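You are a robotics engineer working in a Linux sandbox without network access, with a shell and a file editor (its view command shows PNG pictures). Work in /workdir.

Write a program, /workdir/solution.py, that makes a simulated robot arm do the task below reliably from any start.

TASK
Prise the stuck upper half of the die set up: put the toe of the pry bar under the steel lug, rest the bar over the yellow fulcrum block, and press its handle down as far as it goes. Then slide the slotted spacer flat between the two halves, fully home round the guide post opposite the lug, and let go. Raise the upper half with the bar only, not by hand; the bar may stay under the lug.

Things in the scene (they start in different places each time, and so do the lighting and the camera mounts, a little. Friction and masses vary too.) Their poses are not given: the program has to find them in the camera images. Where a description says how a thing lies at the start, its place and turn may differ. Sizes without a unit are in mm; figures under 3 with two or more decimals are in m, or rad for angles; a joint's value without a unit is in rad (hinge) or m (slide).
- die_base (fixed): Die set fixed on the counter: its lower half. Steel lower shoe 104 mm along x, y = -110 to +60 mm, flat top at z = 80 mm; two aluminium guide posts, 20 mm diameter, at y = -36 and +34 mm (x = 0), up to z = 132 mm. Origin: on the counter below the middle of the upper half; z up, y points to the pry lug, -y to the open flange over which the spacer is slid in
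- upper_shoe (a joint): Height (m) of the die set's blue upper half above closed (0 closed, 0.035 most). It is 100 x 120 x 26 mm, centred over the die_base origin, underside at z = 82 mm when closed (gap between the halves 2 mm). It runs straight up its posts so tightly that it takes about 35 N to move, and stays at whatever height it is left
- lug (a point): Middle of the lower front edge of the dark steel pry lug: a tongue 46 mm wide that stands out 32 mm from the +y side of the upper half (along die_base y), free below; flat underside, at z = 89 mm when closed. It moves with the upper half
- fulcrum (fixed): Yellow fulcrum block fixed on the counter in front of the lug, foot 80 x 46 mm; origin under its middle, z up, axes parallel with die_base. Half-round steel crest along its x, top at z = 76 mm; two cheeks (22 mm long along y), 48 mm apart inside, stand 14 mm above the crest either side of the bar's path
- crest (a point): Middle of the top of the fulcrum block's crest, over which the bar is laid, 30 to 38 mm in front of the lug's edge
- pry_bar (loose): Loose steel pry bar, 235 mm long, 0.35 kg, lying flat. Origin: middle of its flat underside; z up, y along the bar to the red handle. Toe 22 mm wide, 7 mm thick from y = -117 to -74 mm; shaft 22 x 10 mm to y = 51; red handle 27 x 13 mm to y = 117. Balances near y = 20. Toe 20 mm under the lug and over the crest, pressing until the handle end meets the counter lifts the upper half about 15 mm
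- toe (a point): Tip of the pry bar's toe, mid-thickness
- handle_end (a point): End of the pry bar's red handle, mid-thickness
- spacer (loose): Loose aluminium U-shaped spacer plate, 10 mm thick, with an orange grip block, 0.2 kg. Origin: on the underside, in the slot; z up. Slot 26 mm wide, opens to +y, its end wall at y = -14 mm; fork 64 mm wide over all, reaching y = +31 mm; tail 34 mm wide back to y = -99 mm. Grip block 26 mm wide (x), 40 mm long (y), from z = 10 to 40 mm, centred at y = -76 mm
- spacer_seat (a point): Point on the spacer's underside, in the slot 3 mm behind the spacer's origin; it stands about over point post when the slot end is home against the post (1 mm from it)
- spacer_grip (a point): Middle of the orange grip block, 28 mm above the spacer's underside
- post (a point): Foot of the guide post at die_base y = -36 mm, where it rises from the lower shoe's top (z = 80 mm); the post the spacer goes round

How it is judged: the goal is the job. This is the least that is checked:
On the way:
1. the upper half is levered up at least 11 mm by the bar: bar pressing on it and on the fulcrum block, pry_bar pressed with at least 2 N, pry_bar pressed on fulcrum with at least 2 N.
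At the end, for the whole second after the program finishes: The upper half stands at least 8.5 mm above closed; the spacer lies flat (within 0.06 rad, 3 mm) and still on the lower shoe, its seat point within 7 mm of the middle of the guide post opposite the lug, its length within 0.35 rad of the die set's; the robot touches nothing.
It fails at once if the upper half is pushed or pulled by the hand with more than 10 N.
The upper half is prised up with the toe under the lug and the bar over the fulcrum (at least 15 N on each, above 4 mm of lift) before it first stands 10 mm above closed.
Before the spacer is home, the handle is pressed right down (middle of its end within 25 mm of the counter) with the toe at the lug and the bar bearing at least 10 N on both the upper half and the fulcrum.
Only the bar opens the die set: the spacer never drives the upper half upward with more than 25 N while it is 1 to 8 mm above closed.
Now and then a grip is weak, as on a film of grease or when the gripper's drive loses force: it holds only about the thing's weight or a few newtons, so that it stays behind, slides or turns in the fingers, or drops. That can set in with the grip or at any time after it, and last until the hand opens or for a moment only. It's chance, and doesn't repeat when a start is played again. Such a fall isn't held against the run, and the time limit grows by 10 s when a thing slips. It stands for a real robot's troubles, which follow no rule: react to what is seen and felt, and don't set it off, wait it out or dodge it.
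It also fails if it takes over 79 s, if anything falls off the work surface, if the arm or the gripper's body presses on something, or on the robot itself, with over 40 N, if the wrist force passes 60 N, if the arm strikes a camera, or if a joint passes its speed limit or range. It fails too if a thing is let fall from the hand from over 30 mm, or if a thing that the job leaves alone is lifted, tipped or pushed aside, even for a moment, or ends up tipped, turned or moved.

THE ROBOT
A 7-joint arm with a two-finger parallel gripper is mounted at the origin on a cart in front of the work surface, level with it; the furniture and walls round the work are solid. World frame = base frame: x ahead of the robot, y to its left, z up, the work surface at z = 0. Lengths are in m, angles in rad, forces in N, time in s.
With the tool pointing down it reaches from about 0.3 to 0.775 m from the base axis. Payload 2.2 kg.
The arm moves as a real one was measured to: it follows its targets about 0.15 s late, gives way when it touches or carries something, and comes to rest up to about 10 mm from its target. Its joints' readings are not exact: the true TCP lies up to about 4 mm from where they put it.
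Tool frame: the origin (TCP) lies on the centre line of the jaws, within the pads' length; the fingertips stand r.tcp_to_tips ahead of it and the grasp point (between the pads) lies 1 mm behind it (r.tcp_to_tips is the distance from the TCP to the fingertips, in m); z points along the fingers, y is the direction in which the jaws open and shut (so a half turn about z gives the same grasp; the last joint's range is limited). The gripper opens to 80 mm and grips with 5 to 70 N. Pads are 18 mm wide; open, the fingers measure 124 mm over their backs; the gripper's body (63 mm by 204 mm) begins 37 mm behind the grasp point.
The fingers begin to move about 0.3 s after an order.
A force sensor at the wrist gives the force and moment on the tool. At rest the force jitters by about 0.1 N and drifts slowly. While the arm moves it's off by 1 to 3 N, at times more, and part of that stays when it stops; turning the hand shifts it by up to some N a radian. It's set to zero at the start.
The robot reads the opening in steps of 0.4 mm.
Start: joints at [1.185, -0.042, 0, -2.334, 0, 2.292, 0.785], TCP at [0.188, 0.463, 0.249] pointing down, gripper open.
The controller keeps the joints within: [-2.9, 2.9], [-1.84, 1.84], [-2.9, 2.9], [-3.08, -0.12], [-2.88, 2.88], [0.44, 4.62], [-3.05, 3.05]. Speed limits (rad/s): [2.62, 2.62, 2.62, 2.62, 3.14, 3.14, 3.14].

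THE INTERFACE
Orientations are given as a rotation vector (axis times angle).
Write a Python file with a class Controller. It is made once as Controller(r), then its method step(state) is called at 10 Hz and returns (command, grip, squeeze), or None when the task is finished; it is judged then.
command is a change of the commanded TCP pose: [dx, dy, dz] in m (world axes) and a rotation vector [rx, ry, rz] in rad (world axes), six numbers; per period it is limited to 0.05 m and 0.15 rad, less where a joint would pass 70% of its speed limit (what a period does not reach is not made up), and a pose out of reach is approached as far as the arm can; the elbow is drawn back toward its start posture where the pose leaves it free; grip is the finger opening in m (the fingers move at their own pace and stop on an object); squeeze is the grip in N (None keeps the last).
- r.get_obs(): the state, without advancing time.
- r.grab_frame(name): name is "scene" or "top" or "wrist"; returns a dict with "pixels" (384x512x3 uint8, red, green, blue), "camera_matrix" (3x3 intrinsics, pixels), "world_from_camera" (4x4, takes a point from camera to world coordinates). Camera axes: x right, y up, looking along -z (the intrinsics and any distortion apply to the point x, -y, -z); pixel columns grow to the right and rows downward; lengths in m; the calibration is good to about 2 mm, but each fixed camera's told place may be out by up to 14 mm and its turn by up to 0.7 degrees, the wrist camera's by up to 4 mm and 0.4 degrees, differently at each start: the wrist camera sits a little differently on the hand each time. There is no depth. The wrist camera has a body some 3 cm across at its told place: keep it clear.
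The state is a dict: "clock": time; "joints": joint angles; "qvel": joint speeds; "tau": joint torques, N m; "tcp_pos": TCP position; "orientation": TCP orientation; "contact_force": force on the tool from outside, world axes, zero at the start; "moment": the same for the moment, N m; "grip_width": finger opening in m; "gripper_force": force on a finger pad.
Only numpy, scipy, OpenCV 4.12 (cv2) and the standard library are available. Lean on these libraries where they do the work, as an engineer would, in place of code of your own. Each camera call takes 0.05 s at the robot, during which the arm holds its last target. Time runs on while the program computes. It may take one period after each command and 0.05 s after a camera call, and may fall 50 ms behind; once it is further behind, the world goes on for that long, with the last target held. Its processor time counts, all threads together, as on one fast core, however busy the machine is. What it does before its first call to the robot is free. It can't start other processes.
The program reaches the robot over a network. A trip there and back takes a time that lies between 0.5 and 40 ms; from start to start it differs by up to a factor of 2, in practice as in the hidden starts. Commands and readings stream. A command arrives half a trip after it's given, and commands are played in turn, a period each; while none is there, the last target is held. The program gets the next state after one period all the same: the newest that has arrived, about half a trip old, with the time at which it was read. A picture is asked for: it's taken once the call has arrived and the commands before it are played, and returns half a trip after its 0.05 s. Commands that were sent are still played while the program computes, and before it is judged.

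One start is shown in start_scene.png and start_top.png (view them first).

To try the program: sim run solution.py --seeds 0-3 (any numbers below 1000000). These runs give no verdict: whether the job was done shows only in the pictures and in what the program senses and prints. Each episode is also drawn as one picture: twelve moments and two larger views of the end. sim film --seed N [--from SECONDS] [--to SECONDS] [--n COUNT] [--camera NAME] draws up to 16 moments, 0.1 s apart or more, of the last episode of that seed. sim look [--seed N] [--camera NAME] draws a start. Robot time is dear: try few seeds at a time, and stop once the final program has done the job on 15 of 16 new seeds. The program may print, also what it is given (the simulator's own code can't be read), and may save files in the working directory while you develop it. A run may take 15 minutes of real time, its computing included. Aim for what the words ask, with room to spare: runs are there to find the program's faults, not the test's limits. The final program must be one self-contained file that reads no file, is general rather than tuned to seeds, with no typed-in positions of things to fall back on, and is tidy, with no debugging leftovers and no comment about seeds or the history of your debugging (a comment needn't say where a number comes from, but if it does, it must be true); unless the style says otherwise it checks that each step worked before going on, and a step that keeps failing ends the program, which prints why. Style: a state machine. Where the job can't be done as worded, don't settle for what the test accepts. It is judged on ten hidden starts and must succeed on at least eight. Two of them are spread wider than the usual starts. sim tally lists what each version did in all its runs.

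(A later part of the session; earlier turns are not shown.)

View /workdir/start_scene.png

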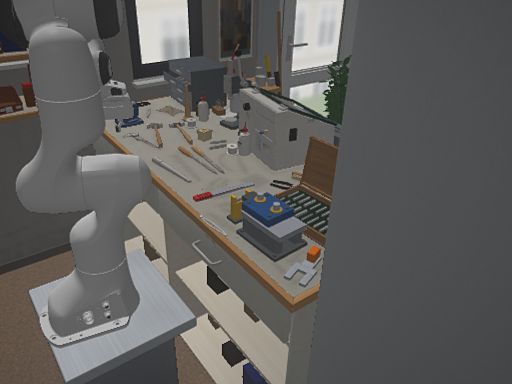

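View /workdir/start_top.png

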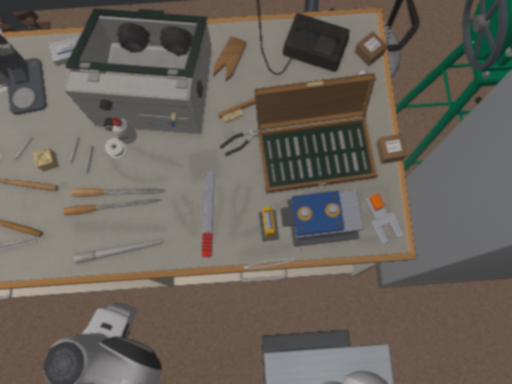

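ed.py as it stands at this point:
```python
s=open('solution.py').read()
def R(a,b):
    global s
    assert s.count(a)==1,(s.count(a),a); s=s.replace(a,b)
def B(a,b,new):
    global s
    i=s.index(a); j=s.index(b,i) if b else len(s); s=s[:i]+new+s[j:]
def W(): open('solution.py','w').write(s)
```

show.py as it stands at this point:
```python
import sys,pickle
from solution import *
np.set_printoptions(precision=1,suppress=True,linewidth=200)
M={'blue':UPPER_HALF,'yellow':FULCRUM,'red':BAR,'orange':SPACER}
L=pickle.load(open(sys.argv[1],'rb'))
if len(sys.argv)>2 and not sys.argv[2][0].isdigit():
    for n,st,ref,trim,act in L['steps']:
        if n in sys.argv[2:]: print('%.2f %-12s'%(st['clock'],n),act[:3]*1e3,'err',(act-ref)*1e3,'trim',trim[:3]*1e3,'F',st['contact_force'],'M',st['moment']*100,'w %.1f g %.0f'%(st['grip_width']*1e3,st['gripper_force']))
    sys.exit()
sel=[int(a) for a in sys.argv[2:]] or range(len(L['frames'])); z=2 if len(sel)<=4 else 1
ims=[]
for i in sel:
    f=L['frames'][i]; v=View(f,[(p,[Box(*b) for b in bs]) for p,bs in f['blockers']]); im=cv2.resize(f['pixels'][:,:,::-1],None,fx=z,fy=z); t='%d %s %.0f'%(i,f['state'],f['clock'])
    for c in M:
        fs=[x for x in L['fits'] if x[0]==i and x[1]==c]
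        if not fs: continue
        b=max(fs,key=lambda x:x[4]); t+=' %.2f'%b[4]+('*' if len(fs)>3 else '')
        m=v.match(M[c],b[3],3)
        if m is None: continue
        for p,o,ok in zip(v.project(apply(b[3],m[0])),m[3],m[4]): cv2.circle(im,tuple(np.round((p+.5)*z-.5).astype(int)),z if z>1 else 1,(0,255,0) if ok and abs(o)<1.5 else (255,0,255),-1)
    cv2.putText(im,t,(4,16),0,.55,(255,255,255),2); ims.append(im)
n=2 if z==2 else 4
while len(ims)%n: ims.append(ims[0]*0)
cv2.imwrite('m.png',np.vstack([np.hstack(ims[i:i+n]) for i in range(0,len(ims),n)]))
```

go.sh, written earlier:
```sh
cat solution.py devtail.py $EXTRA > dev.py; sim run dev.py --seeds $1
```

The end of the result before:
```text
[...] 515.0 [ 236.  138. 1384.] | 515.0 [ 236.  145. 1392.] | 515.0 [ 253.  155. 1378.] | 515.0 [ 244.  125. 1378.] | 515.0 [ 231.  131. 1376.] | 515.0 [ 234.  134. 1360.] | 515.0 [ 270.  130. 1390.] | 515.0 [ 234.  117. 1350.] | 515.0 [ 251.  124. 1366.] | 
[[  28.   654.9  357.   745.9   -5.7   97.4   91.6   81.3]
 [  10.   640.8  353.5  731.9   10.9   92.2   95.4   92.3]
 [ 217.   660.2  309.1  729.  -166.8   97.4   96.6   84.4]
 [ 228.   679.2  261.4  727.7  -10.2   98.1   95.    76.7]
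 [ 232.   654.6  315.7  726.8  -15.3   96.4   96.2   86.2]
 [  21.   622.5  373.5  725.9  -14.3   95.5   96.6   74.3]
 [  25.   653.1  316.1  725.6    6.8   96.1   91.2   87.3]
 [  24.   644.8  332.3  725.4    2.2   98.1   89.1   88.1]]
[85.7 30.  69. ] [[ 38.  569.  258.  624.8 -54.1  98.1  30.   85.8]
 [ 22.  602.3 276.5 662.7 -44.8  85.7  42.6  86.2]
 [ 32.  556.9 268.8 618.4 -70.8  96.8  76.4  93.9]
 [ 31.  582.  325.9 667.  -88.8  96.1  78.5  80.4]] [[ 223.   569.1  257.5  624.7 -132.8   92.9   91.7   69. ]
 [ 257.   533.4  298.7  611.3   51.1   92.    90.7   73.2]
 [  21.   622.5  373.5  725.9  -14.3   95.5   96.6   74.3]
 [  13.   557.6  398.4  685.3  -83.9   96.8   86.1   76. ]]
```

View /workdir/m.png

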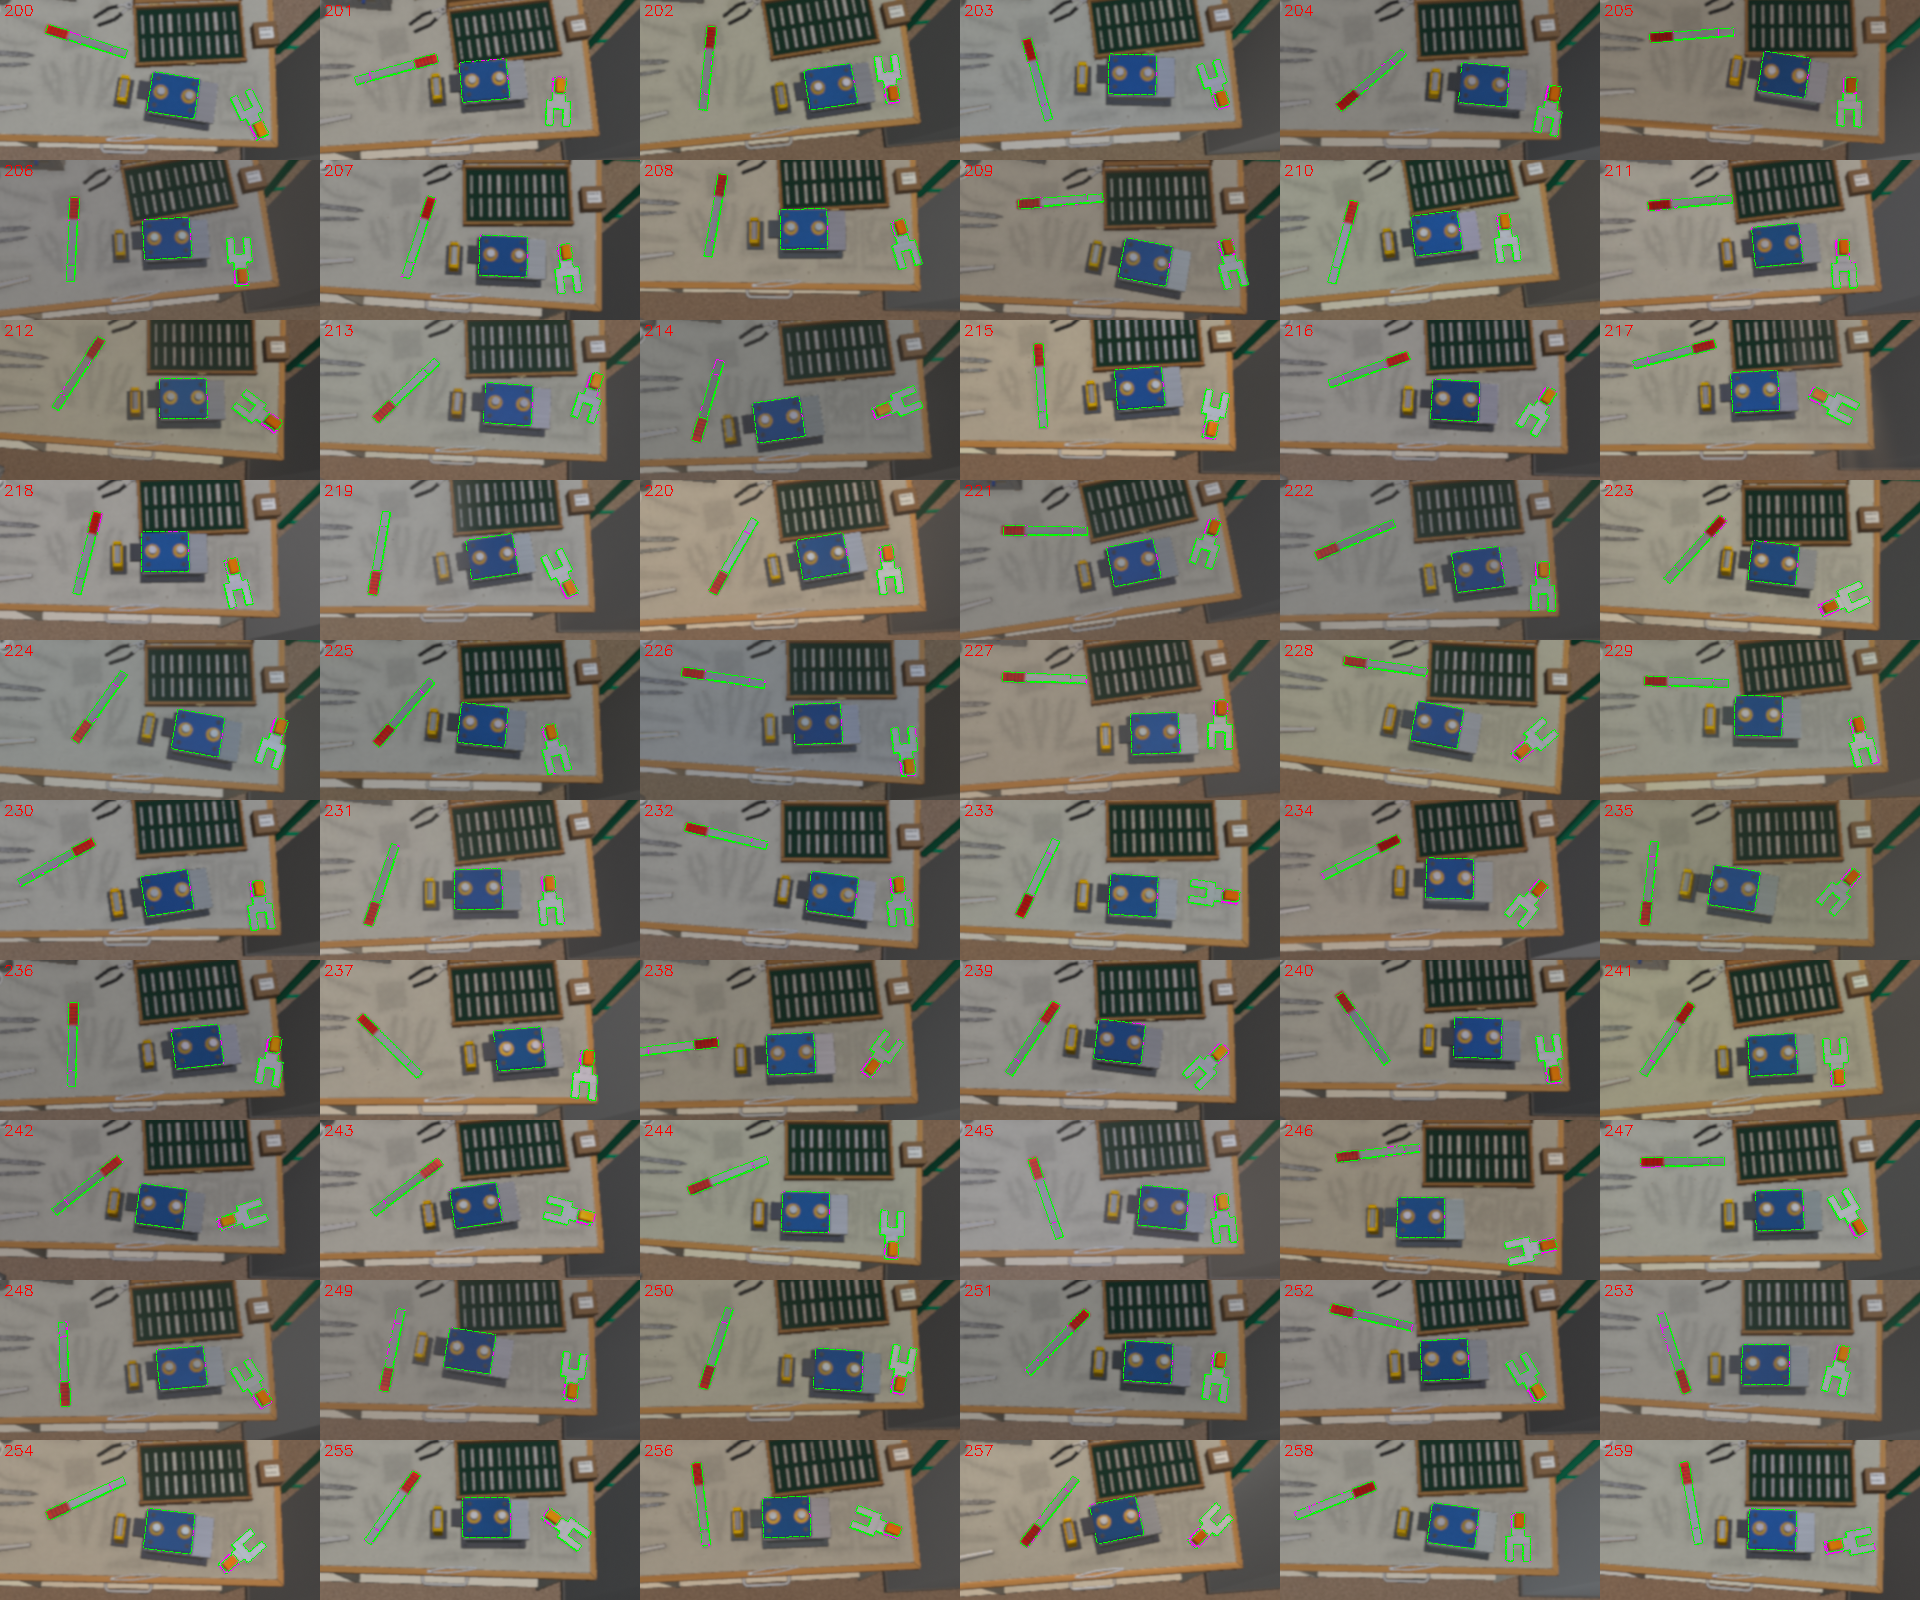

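```bash
cd /workdir; python3 - <<'E'
from ed import *
R("           box((-24, 24), (-7, 7), (68, 73))]","           box((-24, 24), (-7, 7), (68, 73)),\n           box((-40, 40), (-23, 23), (0, 7))]")
R('''        keep = np.all((pixels > 3) & (pixels < np.array(self.rgb.shape[1::-1]) - 4), axis=1)
        for where, boxes in self.blockers:
            local = inv(where)
            keep &= ~hidden_by(boxes, apply(local, world), apply(local, self.eye))
''','''        keep = self.in_sight(world)
''')
B("    def shows(","    def patches(",'''    def in_sight(self, points, blockers=()):
        """Which points lie within the picture with nothing known in front of them."""
        pixels = self.project(points)
        seen = np.all((pixels > 3) & (pixels < np.array(self.rgb.shape[1::-1]) - 4), axis=1)
        for where, boxes in (*self.blockers, *blockers):
            local = inv(where)
            seen &= ~hidden_by(boxes, apply(local, points), apply(local, self.eye))
        return seen

    def shows(self, part_box, at):
        """Whether the middle of a box lies within the picture."""
        pixel = self.project(apply(at, [(part_box.lo + part_box.hi) / 2]))[0]
        return bool(np.all(pixel > 0) and np.all(pixel < self.rgb.shape[1::-1]))

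    @cached_property
    def outlines(self):
        """Mask of the sharp edges, which bare counter does not have."""
        grey = np.log(cv2.GaussianBlur(self.rgb.mean(axis=2), (0, 0), 1.0) + 15)
        slope = np.hypot(*np.gradient(grey))
        return cv2.dilate((slope > 0.05).astype(np.uint8), np.ones((3, 3), np.uint8))

    def is_bare(self, points, blockers):
        """Whether these points on the counter are free of things, as far as can be seen."""
        columns, rows = self.project(points[self.in_sight(points, blockers)]).astype(int).T
        return self.outlines[rows, columns].sum() < 4

''')
R("from itertools","from functools import cached_property\nfrom itertools")
R("BAR_POINTS = fill(BAR, 0.012)\n",'''BAR_POINTS = fill(BAR, 0.012)
# On the counter: under and just round the bar, and where the fingers come down beside it.
BAR_FOOTPRINT = fill([box((-17, 17), (-121, 121), (0, 0))], 4 * MM)
FINGER_SPOTS = fill([box((-40, 40), (-12, 12), (0, 0))], 3 * MM)
BAR_HALO = [box((-19, 19), (-123, 123), (0, 16))]
''')
R("def overhead(",'''def room_within_reach(tool):
    """How far the hand stays inside the arm's working circle; outside, nothing is known to be free."""
    return WORKING_CIRCLE - np.hypot(*apply(tool, BODY)[:, :2].T).max()


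def overhead(''')
R("WRIST_RANGE = 2.98\n","WORKING_CIRCLE = REACH + 0.04\nWRIST_RANGE = 2.98\n")
R('''            if self.see(part, view):
                return
''','''            if self.see(part, view):
                return view
''')
R('''        """Take a wrist picture with the TCP at point, staying high on the way."""
''','''        """Take a wrist picture with the TCP at point, or as near as leaves room to turn."""
        inward = min(1.0, (WORKING_CIRCLE - 0.13) / np.hypot(*point[:2]))
        point = point * (inward, inward, 1)
''')
B("        yield from self.locate(bar,","    def bar_grasp",'''        view = yield from self.locate(bar, point, yaw_of(bar.pose) + ahead * np.pi / 2)
        if self.bar_is_seated():
            return "press"
        for offset, lean in ((0, 0), (-0.015, 0), (0.015, 0), (-0.015, 0.2), (0.015, -0.15)):
            bar.grasp = self.bar_grasp(BAR_BALANCE + offset, lean)
            if (self.room_for(bar.pose @ bar.grasp) > 0.012
                    and (self.bar_goal is not None or self.fingers_fit(view, BAR_BALANCE + offset))):
                return "grip_bar"
        shifted_before = self.bar_goal is not None
        self.plan_shift(view)
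        if shifted_before:
            raise Setback("the hand still cannot get at the bar's balance point", "shift_bar")
        return "shift_bar"

''')
B("    def balanced_grasp","    def reach_for_bar",'''    def room_for(self, tool, spare_turn=0.0):
        """Free space round the hand in this pose; none if the wrist cannot turn so far."""
        if abs(wrist_turn(tool)) > WRIST_RANGE - spare_turn:
            return -np.inf
        return min(self.clearance(tool), room_within_reach(tool))

    def fingers_fit(self, view, y):
        """Whether the counter is bare either side of the bar at y."""
        where = self.bar.pose
        return self.height_of(where) > 0.01 or view.is_bare(apply(where @ shift(y=y), FINGER_SPOTS), [(where, BAR_HALO)])

    def plan_shift(self, view):
        """Choose the least move that frees the bar's balance point, and a grasp to make it with."""
        bar = self.bar
        toe = shift(y=-BAR_HALF)

        def moved(distance, heading, turn, share=1.0):
            slide = shift(*pose(yaw=yaw_of(self.die) + heading)[:3, 1] * distance * share)
            return slide @ bar.pose @ toe @ pose(yaw=turn * share) @ inv(toe)

        moves = [(0, 0, turn) for turn in (0.15, -0.15, 0.3, -0.3)]
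        moves += product(np.arange(0.02, 0.125, 0.015), np.arange(8) * np.pi / 4, (0, 0.2, -0.2))
        self.bar_goal = None
        for move in sorted(moves, key=lambda m: m[0] + 0.2 * abs(m[2])):
            goal = moved(*move)
            if self.room_for(goal @ self.bar_grasp(), 0.06) < 0.019 or self.clearance(goal, BAR_POINTS) < 0.01:
                continue
            swept = np.vstack([apply(moved(*move, share), BAR_FOOTPRINT) for share in (0.33, 0.67, 1.0)])
            bare = view.is_bare(swept, [(bar.pose, BAR_HALO)])
            if bare or self.bar_goal is None:
                self.bar_goal = goal
            if bare:
                break
        if self.bar_goal is None:
            raise Setback("there is nowhere to shift the bar to", "find_bar")

        def merit(option):
            y, lean, _ = option
            tools = [where @ self.bar_grasp(*option) for where in (bar.pose, self.bar_goal)]
            if np.ptp([wrist_turn(tool) for tool in tools]) > np.pi:
                return -np.inf
            swing = abs(reachable(tools[0])[3] - self.arm.reference[3])
            return (min(0.02, *map(self.room_for, tools)) + 0.012 * self.fingers_fit(view, y)
                    - 0.03 * abs(y - BAR_BALANCE) - 0.008 * abs(lean) - 0.002 * swing)

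        places = (-0.085, -0.06, -0.03, BAR_BALANCE, 0.07, 0.085, 0.103)
        bar.grasp = self.bar_grasp(*max(product(places, (0, -0.35, 0.35), (1, -1)), key=merit))

''')
B("    def shift_bar","        yield from self.reach_for_bar()",'''    def shift_bar(self):
        """Slide the bar along the counter; find_bar then checks where it has got to."""
        arm, bar = self.arm, self.bar
''')
R("@ goal @ inv(bar.pose)","@ self.bar_goal @ inv(bar.pose)")
R("        bar.pose, self.bar_shifted = goal, True\n","        bar.pose = self.bar_goal\n")
R("        self.bar_shifted = self.pressed_down = False\n","        self.bar_goal = None\n        self.pressed_down = False\n")
R("        arm.opening = 0.052\n","        arm.opening = 0.05 if self.bar.grasp[1, 3] > 0.04 else 0.046\n")
R("arm.set_fingers(0.052)","arm.set_fingers(0.046)")
W()
E
cat >> devtail.py <<'E'
    def plan_shift(s,view):
        super().plan_shift(view); print('   shift',_d(inv(s.bar.pose)@s.bar_goal),'grasp',_d(s.bar.grasp@POINT_DOWN),'room %.0f'%(1e3*s.room_for(s.bar.pose@s.bar.grasp)),'com',apply(s.bar.pose,(0,.02,0))*1e3)
E
sh go.sh 102,228,221,202,214 | cut -c1-170
```

```text
seed 102: ran (56.57 s, 0.48 s of it while the program computed)
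  peaks (forces smoothed over 0.04 s; joint_speed as a share of its limit): {'wrist_N': 30.34, 'joint_speed': 0.43}
  printed:
    0.2 survey 
    3.4 measure_die die [468.6  52.3  -6.1] [-55.9  -0.    0. ] ful [ -0.1 128.1   0. ]
       shift [-19.7 -29.    0. ] [ 0.  0. -0.] grasp [  0. -60.   8.] [1570.8    0.    -0. ] room 35 com [644.4 342.   -6.1]
    5.7 find_bar toe [133.6 164.6  -0.1] end [177.6 394.4  -0.1]
    /workdir/d/r152086.pkl
    11.7 shift_bar 
    14.5 find_bar toe [106.4 137.3   0.2] end [148.2 367.5   0.2]
    18.3 grip_bar plan->seen [-1.6  0.7 -4.7] [0.  4.  1.8] w 21.5
    21.0 carry_bar plan->seen [-1.6  0.7 -4.7] [0.  4.  1.8] w 21.5
    25.8 seat_bar 
    27.8 check_seat toe [-3.4 68.9 81.9] end [ -2.1 301.7  58.7]
    32.2 press 
    35.7 check_lift lift 21.9 across-along [ 2.2  1.2 -0. ] [ 0.2 -0.1 -0. ]
    38.3 find_spacer sp [  48.9 -262.5    1.1] [2914.1   -0.2    0.3] grasp [  0. -76.  32.] [1570.8    0.    -0. ] clr 24
    42.2 grip_spacer plan->seen [-0.6 -0.2  2.7] [-13.9  -1.4  -0.8] w 25.7
    47.0 carry_spacer plan->seen [-0.6 -0.2  2.7] [-13.9  -1.4  -0.8] w 25.7
       at post: x -0.4..0.6 z 85.5..86.2 Fmax [ 2.9 10.2  5.8] F end [-0.2 -0.5  1.6]
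    52.7 slide_spacer sp [ -0.9 -31.2  82.8] [-1.4 -1.7 -3. ] grasp [  0. -76.  32.] [1570.8    0.    -0. ] clr 26
    Done: the die set is open and the spacer is home.
    55.2 END seat 0.4 [ -0.5 -33.1  79.9] [34.2 -0.3 -0. ]
seed 228: ran (56.63 s, 0.81 s of it while the program computed)
  peaks (forces smoothed over 0.04 s; joint_speed as a share of its limit): {'wrist_N': 30.38, 'joint_speed': 0.4}
  printed:
    0.2 survey 
    3.5 measure_die die [486.4  88.3   0.1] [-57.6  -0.    0. ] ful [  0.2 126.8   0. ]
       shift [-43.5  48.3   0. ] [-0.  0. -0.] grasp [ 0. 20.  8.] [1570.8 -350.    -0. ] room 7 com [652.8 271.8   0.2]
    5.6 find_bar toe [162.6  56.    0.1] end [150.6 289.7   0.1]
    /workdir/d/r152093.pkl
    12.4 shift_bar 
    15.8 find_bar toe [111.5  99.8  -0. ] end [ 98.4 333.4  -0. ]
    19.6 grip_bar plan->seen [-3.2  1.1  0.3] [3.1 1.1 0.1] w 21.5
    22.6 carry_bar plan->seen [-3.2  1.1  0.3] [3.1 1.1 0.1] w 21.5
    27.4 seat_bar 
    29.1 check_seat toe [ 2.6 69.4 81.8] end [  2.8 302.3  58.4]
    33.9 press 
    37.4 check_lift lift 20.4 across-along [ 5.7  1.7 -0. ] [-0.8 -0.1  0. ]
    39.7 find_spacer sp [  49.5 -282.5    0.3] [-2245.9     0.3     0.1] grasp [  0. -76.  32.] [1570.8    0.    -0. ] clr 25
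    43.6 grip_spacer plan->seen [-1.8 -0.3  3.4] [-15.9  -0.4  -0.9] w 25.7
    47.6 carry_spacer plan->seen [-1.8 -0.3  3.4] [-15.9  -0.4  -0.9] w 25.7
       at post: x 1.1..1.3 z 83.7..84.0 Fmax [3.8 9.2 7.5] F end [0.2 0.2 2.2]
    52.7 slide_spacer sp [ -1.6 -31.4  81.9] [-1.  -2.8 -2.4] grasp [  0. -76.  32.] [1570.8    0.    -0. ] clr 25
    Done: the die set is open and the spacer is home.
    55.2 END seat 2.0 [ -1.4 -34.6  79.6] [36.2 -0.2 -0. ]
seed 221: ran (55.83 s, 0.37 s of it while the program computed)
  peaks (forces smoothed over 0.04 s; joint_speed as a share of its limit): {'wrist_N': 28.86, 'joint_speed': 0.59}
  printed:
    0.2 survey 
    3.4 measure_die die [482.8  23.4  -1.3] [56.1 -0.   0. ] ful [ -0.  130.9  -0. ]
    5.6 find_bar toe [130.5 103.8  -0. ] end [177.1 333.1  -0.1]
    9.4 grip_bar plan->seen [-1.6  1.4 -1.4] [-3.7  1.1 -1.3] w 21.2
    /workdir/d/r152089.pkl
    12.6 carry_bar plan->seen [-1.6  1.4 -1.4] [-3.7  1.1 -1.3] w 21.2
    17.5 seat_bar 
    19.5 check_seat toe [-3.  68.6 82. ] end [ -1.1 301.5  59.6]
    24.1 press 
    27.6 check_lift lift 22.9 across-along [ 2.7  1.1 -0. ] [-0.5 -0.1 -0. ]
    29.4 find_spacer sp [  -5.5 -202.1    0.8] [1032.7    0.2    0.4] grasp [  0. -76.  32.] [ 0.  0. -0.] clr 51
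    33.4 grip_spacer plan->seen [-0.5  2.   1.9] [3.7 0.2 1.2] w 39.7
    34.5 s, carry_spacer: the spacer has slipped in the hand
    34.5 carry_spacer plan->seen [-0.5  2.   1.9] [3.7 0.2 1.2] w 39.7
    37.0 put_back 
    38.7 let_go 
    39.8 find_spacer sp [   1.5 -206.     0.8] [1030.     0.1    0.4] grasp [  0. -76.  32.] [ 0.  0. -0.] clr 55
    43.7 grip_spacer plan->seen [0.1 2.  2.3] [ 5.6 -0.8  2.5] w 39.7
    46.8 carry_spacer plan->seen [0.1 2.  2.3] [ 5.6 -0.8  2.5] w 39.7
       at post: x -0.1..1.6 z 83.4..86.3 Fmax [2.3 8.2 4.3] F end [-0.  -0.3  1.4]
    51.9 slide_spacer sp [ -0.1 -32.   81.6] [-0.  -0.9 -2.6] grasp [  0. -76.  32.] [ 0.  0. -0.] clr 1
    Done: the die set is open and the spacer is home.
    54.4 END seat 0.3 [ -0.1 -32.7  79.9] [-5.3  0.1  0.1]
seed 202: ran (46.78 s, 0.44 s of it while the program computed)
  peaks (forces smoothed over 0.04 s; joint_speed as a share of its limit): {'wrist_N': 32.13, 'joint_speed': 0.52}
  printed:
    0.2 survey 
    3.7 measure_die die [465.3 -23.9  -3.9] [59.2 -0.   0.1] ful [ -0.3 128.    0. ]
    6.3 find_bar toe [  6.4 343.7   0.1] end [234.2 290.1   0.1]
    9.9 grip_bar plan->seen [-2.5  1.2 -1.9] [2.8 1.8 0.1] w 21.5
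    /workdir/d/r152089.pkl
    13.5 carry_bar plan->seen [-2.5  1.2 -1.9] [2.8 1.8 0.1] w 21.5
    18.4 seat_bar 
    20.0 check_seat toe [-3.6 68.6 81.7] end [ -2.2 301.5  59.5]
    24.5 press 
    28.0 check_lift lift 22.2 across-along [-0.8  6.8 -0. ] [ 0.9 -0.1  0. ]
    30.5 find_spacer sp [  48.1 -173.1    1.1] [-1628.6    -0.      0.4] grasp [  0. -76.  32.] [ 0.  0. -0.] clr 25
    34.3 grip_spacer plan->seen [-0.6  2.6  3.7] [ 3.6 -0.4 -0.4] w 39.7
    37.9 carry_spacer plan->seen [-0.6  2.6  3.7] [ 3.6 -0.4 -0.4] w 39.7
       at post: x -0.2..0.4 z 84.8..86.2 Fmax [ 0.9 10.2  4.5] F end [ 0.2 -0.1  2.1]
    42.9 slide_spacer sp [  1.  -32.5  83. ] [ 0.6 -1.3 -1.5] grasp [  0. -76.  32.] [ 0.  0. -0.] clr 1
    Done: the die set is open and the spacer is home.
    45.4 END seat 1.2 [  1.2 -33.2  80. ] [-15.4   0.   -0. ]
seed 214: ran (56.14 s, 0.67 s of it while the program computed)
  peaks (forces smoothed over 0.04 s; joint_speed as a share of its limit): {'wrist_N': 30.21, 'joint_speed': 0.47}
  printed:
    0.2 survey 
    3.2 measure_die die [460.3 140.1  -3. ] [121.3  -0.1  -0. ] ful [  0.  131.2   0. ]
       shift [ 19.3 -46.1  -0. ] [-0.  0. -0.] grasp [  0. -30.   8.] [1570.8    0.    -0. ] room 26 com [514.2 336.4  -3. ]
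    5.4 find_bar toe [203.7 135.5   0. ] end [-12.2 225.8   0. ]
    /workdir/d/r152433.pkl
    11.4 shift_bar 
    14.1 find_bar toe [254.3 136.5  -0. ] end [ 38.5 226.9   0. ]
    17.9 grip_bar plan->seen [-0.2  1.9 -2.4] [-7.  -0.4  2.7] w 21.5
    21.1 carry_bar plan->seen [-0.2  1.9 -2.4] [-7.  -0.4  2.7] w 21.5
    25.9 seat_bar 
    27.9 check_seat toe [-0.7 69.2 81.8] end [  1.4 302.2  60.1]
    32.6 press 
    36.1 check_lift lift 23.2 across-along [ 0.5 -0.1 -0. ] [-0.1 -0.1 -0.1]
    38.5 find_spacer sp [  12.8 -353.7    1.3] [-2913.9    -0.2     0.3] grasp [  0. -76.  32.] [1570.8    0.    -0. ] clr 121
    42.4 grip_spacer plan->seen [ 0.4 -0.9  2.5] [-4.2 -2.2  1.5] w 25.7
    46.8 carry_spacer plan->seen [ 0.4 -0.9  2.5] [-4.2 -2.2  1.5] w 25.7
       at post: x 1.0..1.7 z 83.7..84.5 Fmax [2.3 9.1 5.3] F end [ 0.8 -0.1  1.4]
    52.2 slide_spacer sp [ -0.6 -30.8  82.7] [-1.8 -2.9 -2.6] grasp [  0. -76.  32.] [1570.8    0.    -0. ] clr 26
    Done: the die set is open and the spacer is home.
    54.8 END seat 0.4 [ -0.4 -33.2  79.9] [43.4 -0.2  0. ]
seed 102 drawn, picture: /workdir/pics/film_24_102.png
seed 202 drawn, picture: /workdir/pics/film_24_202.png
seed 214 drawn, picture: /workdir/pics/film_24_214.png
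seed 221 drawn, picture: /workdir/pics/film_24_221.png
seed 228 drawn, picture: /workdir/pics/film_24_228.png
5 run
```

View /workdir/pics/film_24_214.png

```bash
cd /workdir; sim film --seed 214 --from 21 --to 36 --n 12 --camera scene; sim film --seed 221 --from 33 --to 39 --n 8 --camera wrist; python3 show.py d/r152433.pkl press | cut -c1-150 | tail -38
```

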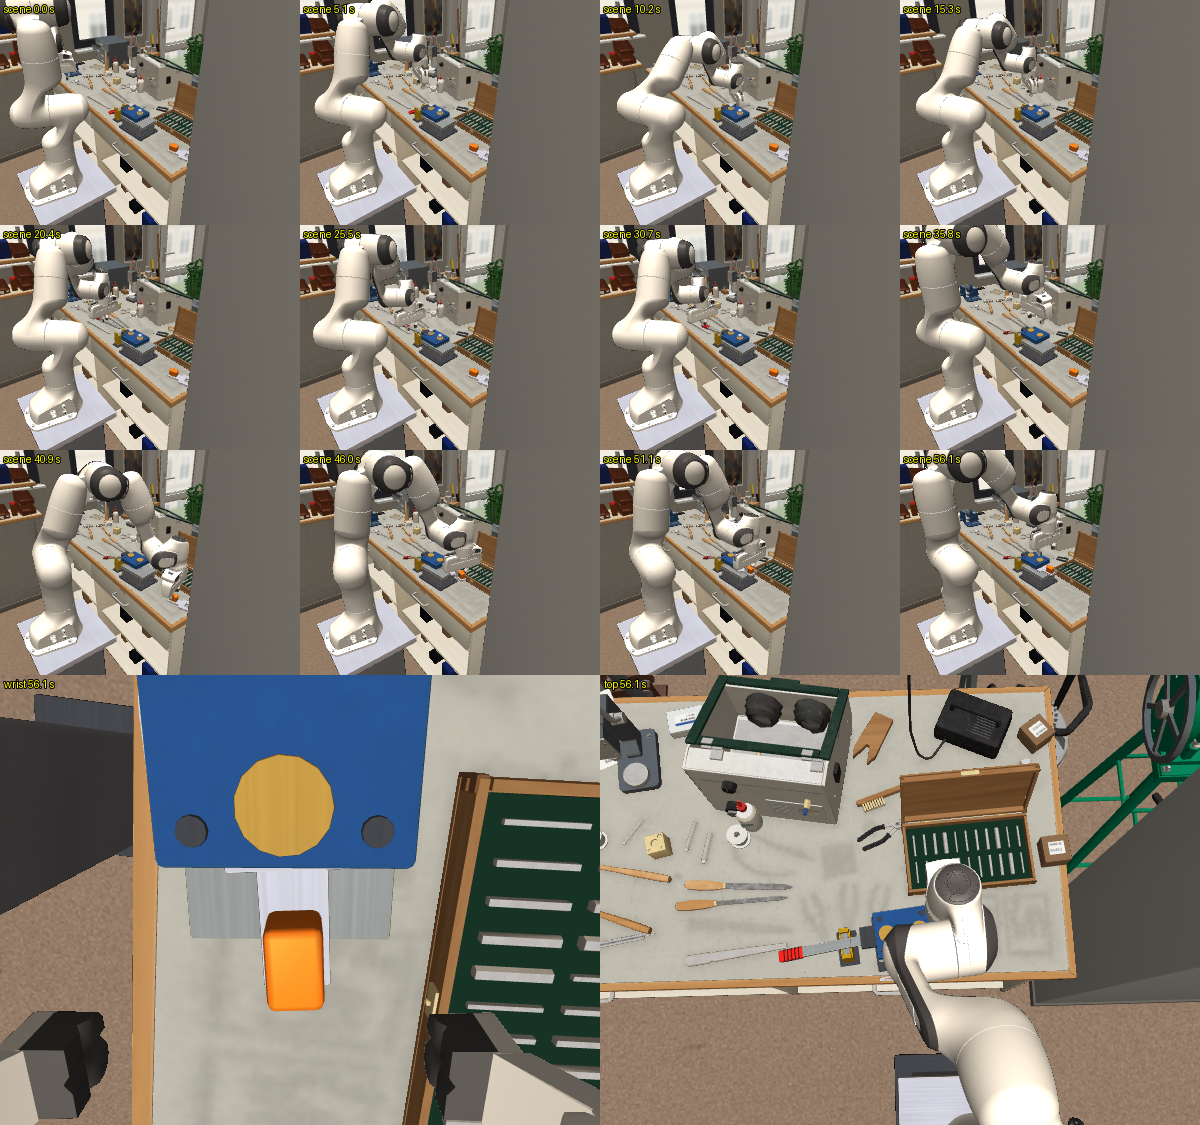

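```text
picture: /workdir/pics/part_0_214.png
picture: /workdir/pics/part_1_221.png
28.78 press        [425.3 419.7 108.9] err [ -2.   -0.4  -1.2   8.6 -21.1  10.2] trim [ 5.5 -0.8 -0.3] F [ 0.   0.7 -1.1] M [13.6  2.9 -0.1] w 17.0 g 
28.88 press        [430.4 418.9 107.5] err [ 3.  -1.3  2.5  1.  -7.6  5.2] trim [ 4.6 -0.5  0.5] F [ 0.3  0.2 -1.1] M [11.3 -2.2  0. ] w 6.8 g 0
28.98 press        [433.3 418.3 109.3] err [ 6.  -1.8 14.3 -3.2 -1.3  2.3] trim [3.  0.  0.7] F [ 0.9 -0.6 -0.3] M [ 9.2 -6.2  0.9] w 0.8 g 0
29.08 press        [432.4 419.7 109.9] err [ 5.  -0.5 19.9 -3.1  0.5  2.6] trim [1.6 0.2 0.7] F [ 0.9 -1.4 -0.1] M [ 6.1 -0.7  0. ] w 0.4 g 0
29.18 press        [428.5 421.2 106.8] err [ 1.2  1.  16.7 -0.3  4.4  6.7] trim [ 1.2 -0.1  0.5] F [0.1 0.3 0.3] M [14.8 -3.2  0.4] w 0.4 g 0
29.28 press        [423.7 420.5  98.9] err [-3.6  0.4  8.9  2.2 13.6 17. ] trim [ 2.2 -0.2  0. ] F [-0.3 -0.2  0.7] M [16.2  3.4 -0.6] w 0.4 g 0
29.38 press        [422.  418.9  92.3] err [-5.3 -1.3  2.2  2.5 20.4 24.2] trim [ 3.7  0.2 -0.3] F [ 0.2 -0.2 -0.5] M [15.   4.9 -0.1] w 0.4 g 0
29.48 press        [424.4 417.8  90.4] err [-2.9 -2.3  0.4 -0.6 18.7 19.2] trim [ 4.5  0.8 -0.5] F [-0.6 -1.4 -0.3] M [13.8  0.5  0.4] w 0.4 g 0
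29.58 press        [428.2 418.   91.3] err [ 0.9 -2.1  4.7 -4.6 11.7  8.3] trim [ 4.3  1.4 -0.5] F [ 0.2 -1.4 -0.1] M [11.7 -1.9  0.2] w 0.4 g 0
29.68 press        [430.1 419.2  92. ] err [ 2.8 -1.   9.  -5.7  5.2  0.5] trim [ 3.5  1.7 -0.5] F [ 0.2 -1.3 -0.2] M [13.5  1.1  0.9] w 0.4 g 0
29.78 press        [430.3 419.8  91.9] err [ 2.9 -0.4 12.3 -5.2  3.3 -1.5] trim [ 2.7  1.8 -0.5] F [ 0.3 -0.9  0.3] M [12.6 -0.9 -0.8] w 0.4 g 0
29.88 press        [428.9 419.6  89.4] err [ 1.5 -0.6 13.4 -3.5  5.   0.6] trim [ 2.3  2.  -0.5] F [-0.1 -0.1  0.2] M [12.   0.3  0.6] w 0.4 g 0
29.98 press        [427.  419.2  85.3] err [-0.3 -0.9 12.8 -1.   7.2  3.4] trim [ 2.3  2.2 -0.5] F [ 0.3 -0.4 -0.7] M [12.   2.9  0.4] w 0.4 g 0
30.08 press        [426.6 419.3  82.4] err [-0.7 -0.9 13.3  0.   7.   3.1] trim [ 2.5  2.5 -0.5] F [-0.6 -3.5  7.1] M [-62.8   8.7  -6.3] w 0.4 g 4
30.18 press        [426.7 419.3  82.4] err [-0.6 -0.9 16.8 -0.1  6.6  2.5] trim [ 2.7  2.7 -0.5] F [-1.2 -4.1  7.4] M [-74.2  18.9  -5.8] w 0.4 g 3
30.28 press        [426.8 419.2  82.1] err [-0.5 -0.9 20.  -0.2  5.6  1.5] trim [ 2.8  3.  -0.5] F [-1.5 -4.2  9.9] M [-84.8  29.9  -7.2] w 0.4 g 5
30.38 press        [426.8 419.2  81.6] err [-0.5 -1.  23.1 -0.2  4.6  0.4] trim [ 3.   3.3 -0.5] F [-2.  -4.8 13. ] M [-106.8   43.2   -8.7] w 0.4 g 6
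30.48 press        [426.8 419.1  81.1] err [-0.5 -1.  26.  -0.2  3.8 -0.4] trim [ 3.1  3.5 -0.5] F [-2.3 -5.1 14.6] M [-116.6   45.8   -8. ] w 0.4 g 7
30.58 press        [426.9 419.1  79.4] err [-0.4 -1.  27.9 -0.1  3.3 -1. ] trim [ 3.2  3.8 -0.5] F [-1.8 -4.9 15.9] M [-120.7   39.    -6.4] w 0.4 g 7
30.68 press        [427.1 419.   76.6] err [-0.2 -1.  28.6 -0.2  2.3 -2.1] trim [ 3.3  4.2 -0.5] F [-1.8 -4.6 16.3] M [-120.9   29.3   -5.8] w 0.4 g 7
30.78 press        [427.4 418.8  73.2] err [ 0.  -0.9 28.7 -0.2  1.3 -3.5] trim [ 3.3  4.5 -0.5] F [-1.  -4.9 15.8] M [-124.4   20.1   -4.3] w 0.4 g 8
30.88 press        [427.6 418.6  69.9] err [ 0.2 -0.9 28.8 -0.2  0.7 -4.4] trim [ 3.2  5.  -0.5] F [-0.5 -5.1 16.7] M [-125.6   10.2   -3.6] w 0.4 g 8
30.98 press        [427.6 418.3  66.8] err [ 0.2 -0.8 29.3 -0.1  0.4 -4.9] trim [ 3.1  5.4 -0.5] F [-0.7 -5.3 17.1] M [-130.9    1.7   -3. ] w 0.4 g 8
31.08 press        [427.7 417.9  64. ] err [ 0.2 -0.8 29.9 -0.2  0.7 -4.8] trim [ 3.   6.  -0.5] F [-0.1 -6.1 17.3] M [-141.1   -2.6   -0.9] w 0.4 g 8
31.18 press        [427.8 417.6  61.1] err [ 0.3 -0.7 30.5 -0.1  1.9 -3.8] trim [ 2.9  6.5 -0.5] F [ 0.5 -6.2 17.9] M [-154.    -4.5   -2.3] w 0.4 g 8
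31.28 press        [427.9 417.2  58. ] err [ 0.3 -0.5 31.  -0.2  3.6 -2.5] trim [ 2.8  7.  -0.5] F [ 0.6 -5.8 18.4] M [-165.2   -4.2   -1.5] w 0.4 g 8
31.38 press        [428.  416.7  54.9] err [ 0.4 -0.4 31.3 -0.4  4.9 -1.5] trim [ 2.6  7.  -0.5] F [ 0.2 -7.6 18.5] M [-180.7   -6.2   -1.9] w 0.4 g 8
31.48 press        [428.1 416.3  51.7] err [ 0.4 -0.1 31.6 -0.4  5.6 -1.3] trim [ 2.4  7.  -0.5] F [-0.2 -7.4 18.7] M [-177.5   -5.4   -3.5] w 0.4 g 8
31.58 press        [428.2 416.4  48.5] err [ 0.4  0.8 31.9 -0.   4.2 -2.6] trim [ 2.3  7.5 -0.5] F [-0.3 -6.2 18.6] M [-164.6   -4.2   -1.9] w 0.4 g 8
31.68 press        [428.3 416.1  45.1] err [ 0.4  1.4 32.1 -0.   2.9 -3.7] trim [ 2.1  7.8 -0.5] F [ 0.1 -5.7 19. ] M [-162.2   -4.3   -1.5] w 0.4 g 8
31.78 press        [428.4 415.9  41.8] err [ 0.3  2.3 32.3  0.1  1.7 -4.8] trim [ 1.9  7.9 -0.5] F [ 0.8 -5.9 19. ] M [-151.1   -6.2   -1.7] w 0.4 g 8
31.88 press        [428.4 416.   38.6] err [ 0.2  3.4 32.6  0.6  0.9 -5.5] trim [ 1.7  7.9 -0.5] F [-0.2 -5.1 18.5] M [-131.3   -6.4   -0.9] w 0.4 g 8
31.98 press        [428.4 415.8  35.4] err [ 0.1  4.3 31.6  0.7  0.9 -5.4] trim [ 1.6  7.6 -0.5] F [-0.1 -5.6 19. ] M [-131.3   -9.4   -2. ] w 0.4 g 8
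32.08 press        [428.5 415.   32.1] err [ 0.1  4.2 30.4  0.1  1.5 -4.6] trim [ 1.5  7.3 -0.5] F [ 0.4 -4.8 19. ] M [-127.3   -4.6   -1.9] w 0.4 g 8
32.18 press        [428.7 414.2  30. ] err [ 0.4  3.5 30.5 -0.9  1.5 -4.5] trim [ 1.3  6.9 -0.5] F [-2.8 -3.7 24. ] M [-121.9   58.   -10.4] w 0.4 g 1
32.28 press        [428.8 414.3  30. ] err [ 0.4  3.5 32.7 -0.9  1.3 -4.6] trim [ 1.2  6.2 -0.5] F [-2.9 -2.9 24.2] M [-105.9   54.7   -8.3] w 0.4 g 1
32.38 press        [428.7 414.3  29.9] err [ 0.4  3.5 34.8 -0.9  1.4 -4.5] trim [ 1.1  5.2 -0.5] F [-2.7 -2.9 26. ] M [-116.5   57.4   -8.9] w 0.4 g 1
32.48 press        [428.7 414.2  29.8] err [0. 0. 0. 0. 0. 0.] trim [ 1.1  5.2 -0.5] F [-2.9 -3.5 28.4] M [-121.4   62.4  -10.2] w 0.4 g 12
```

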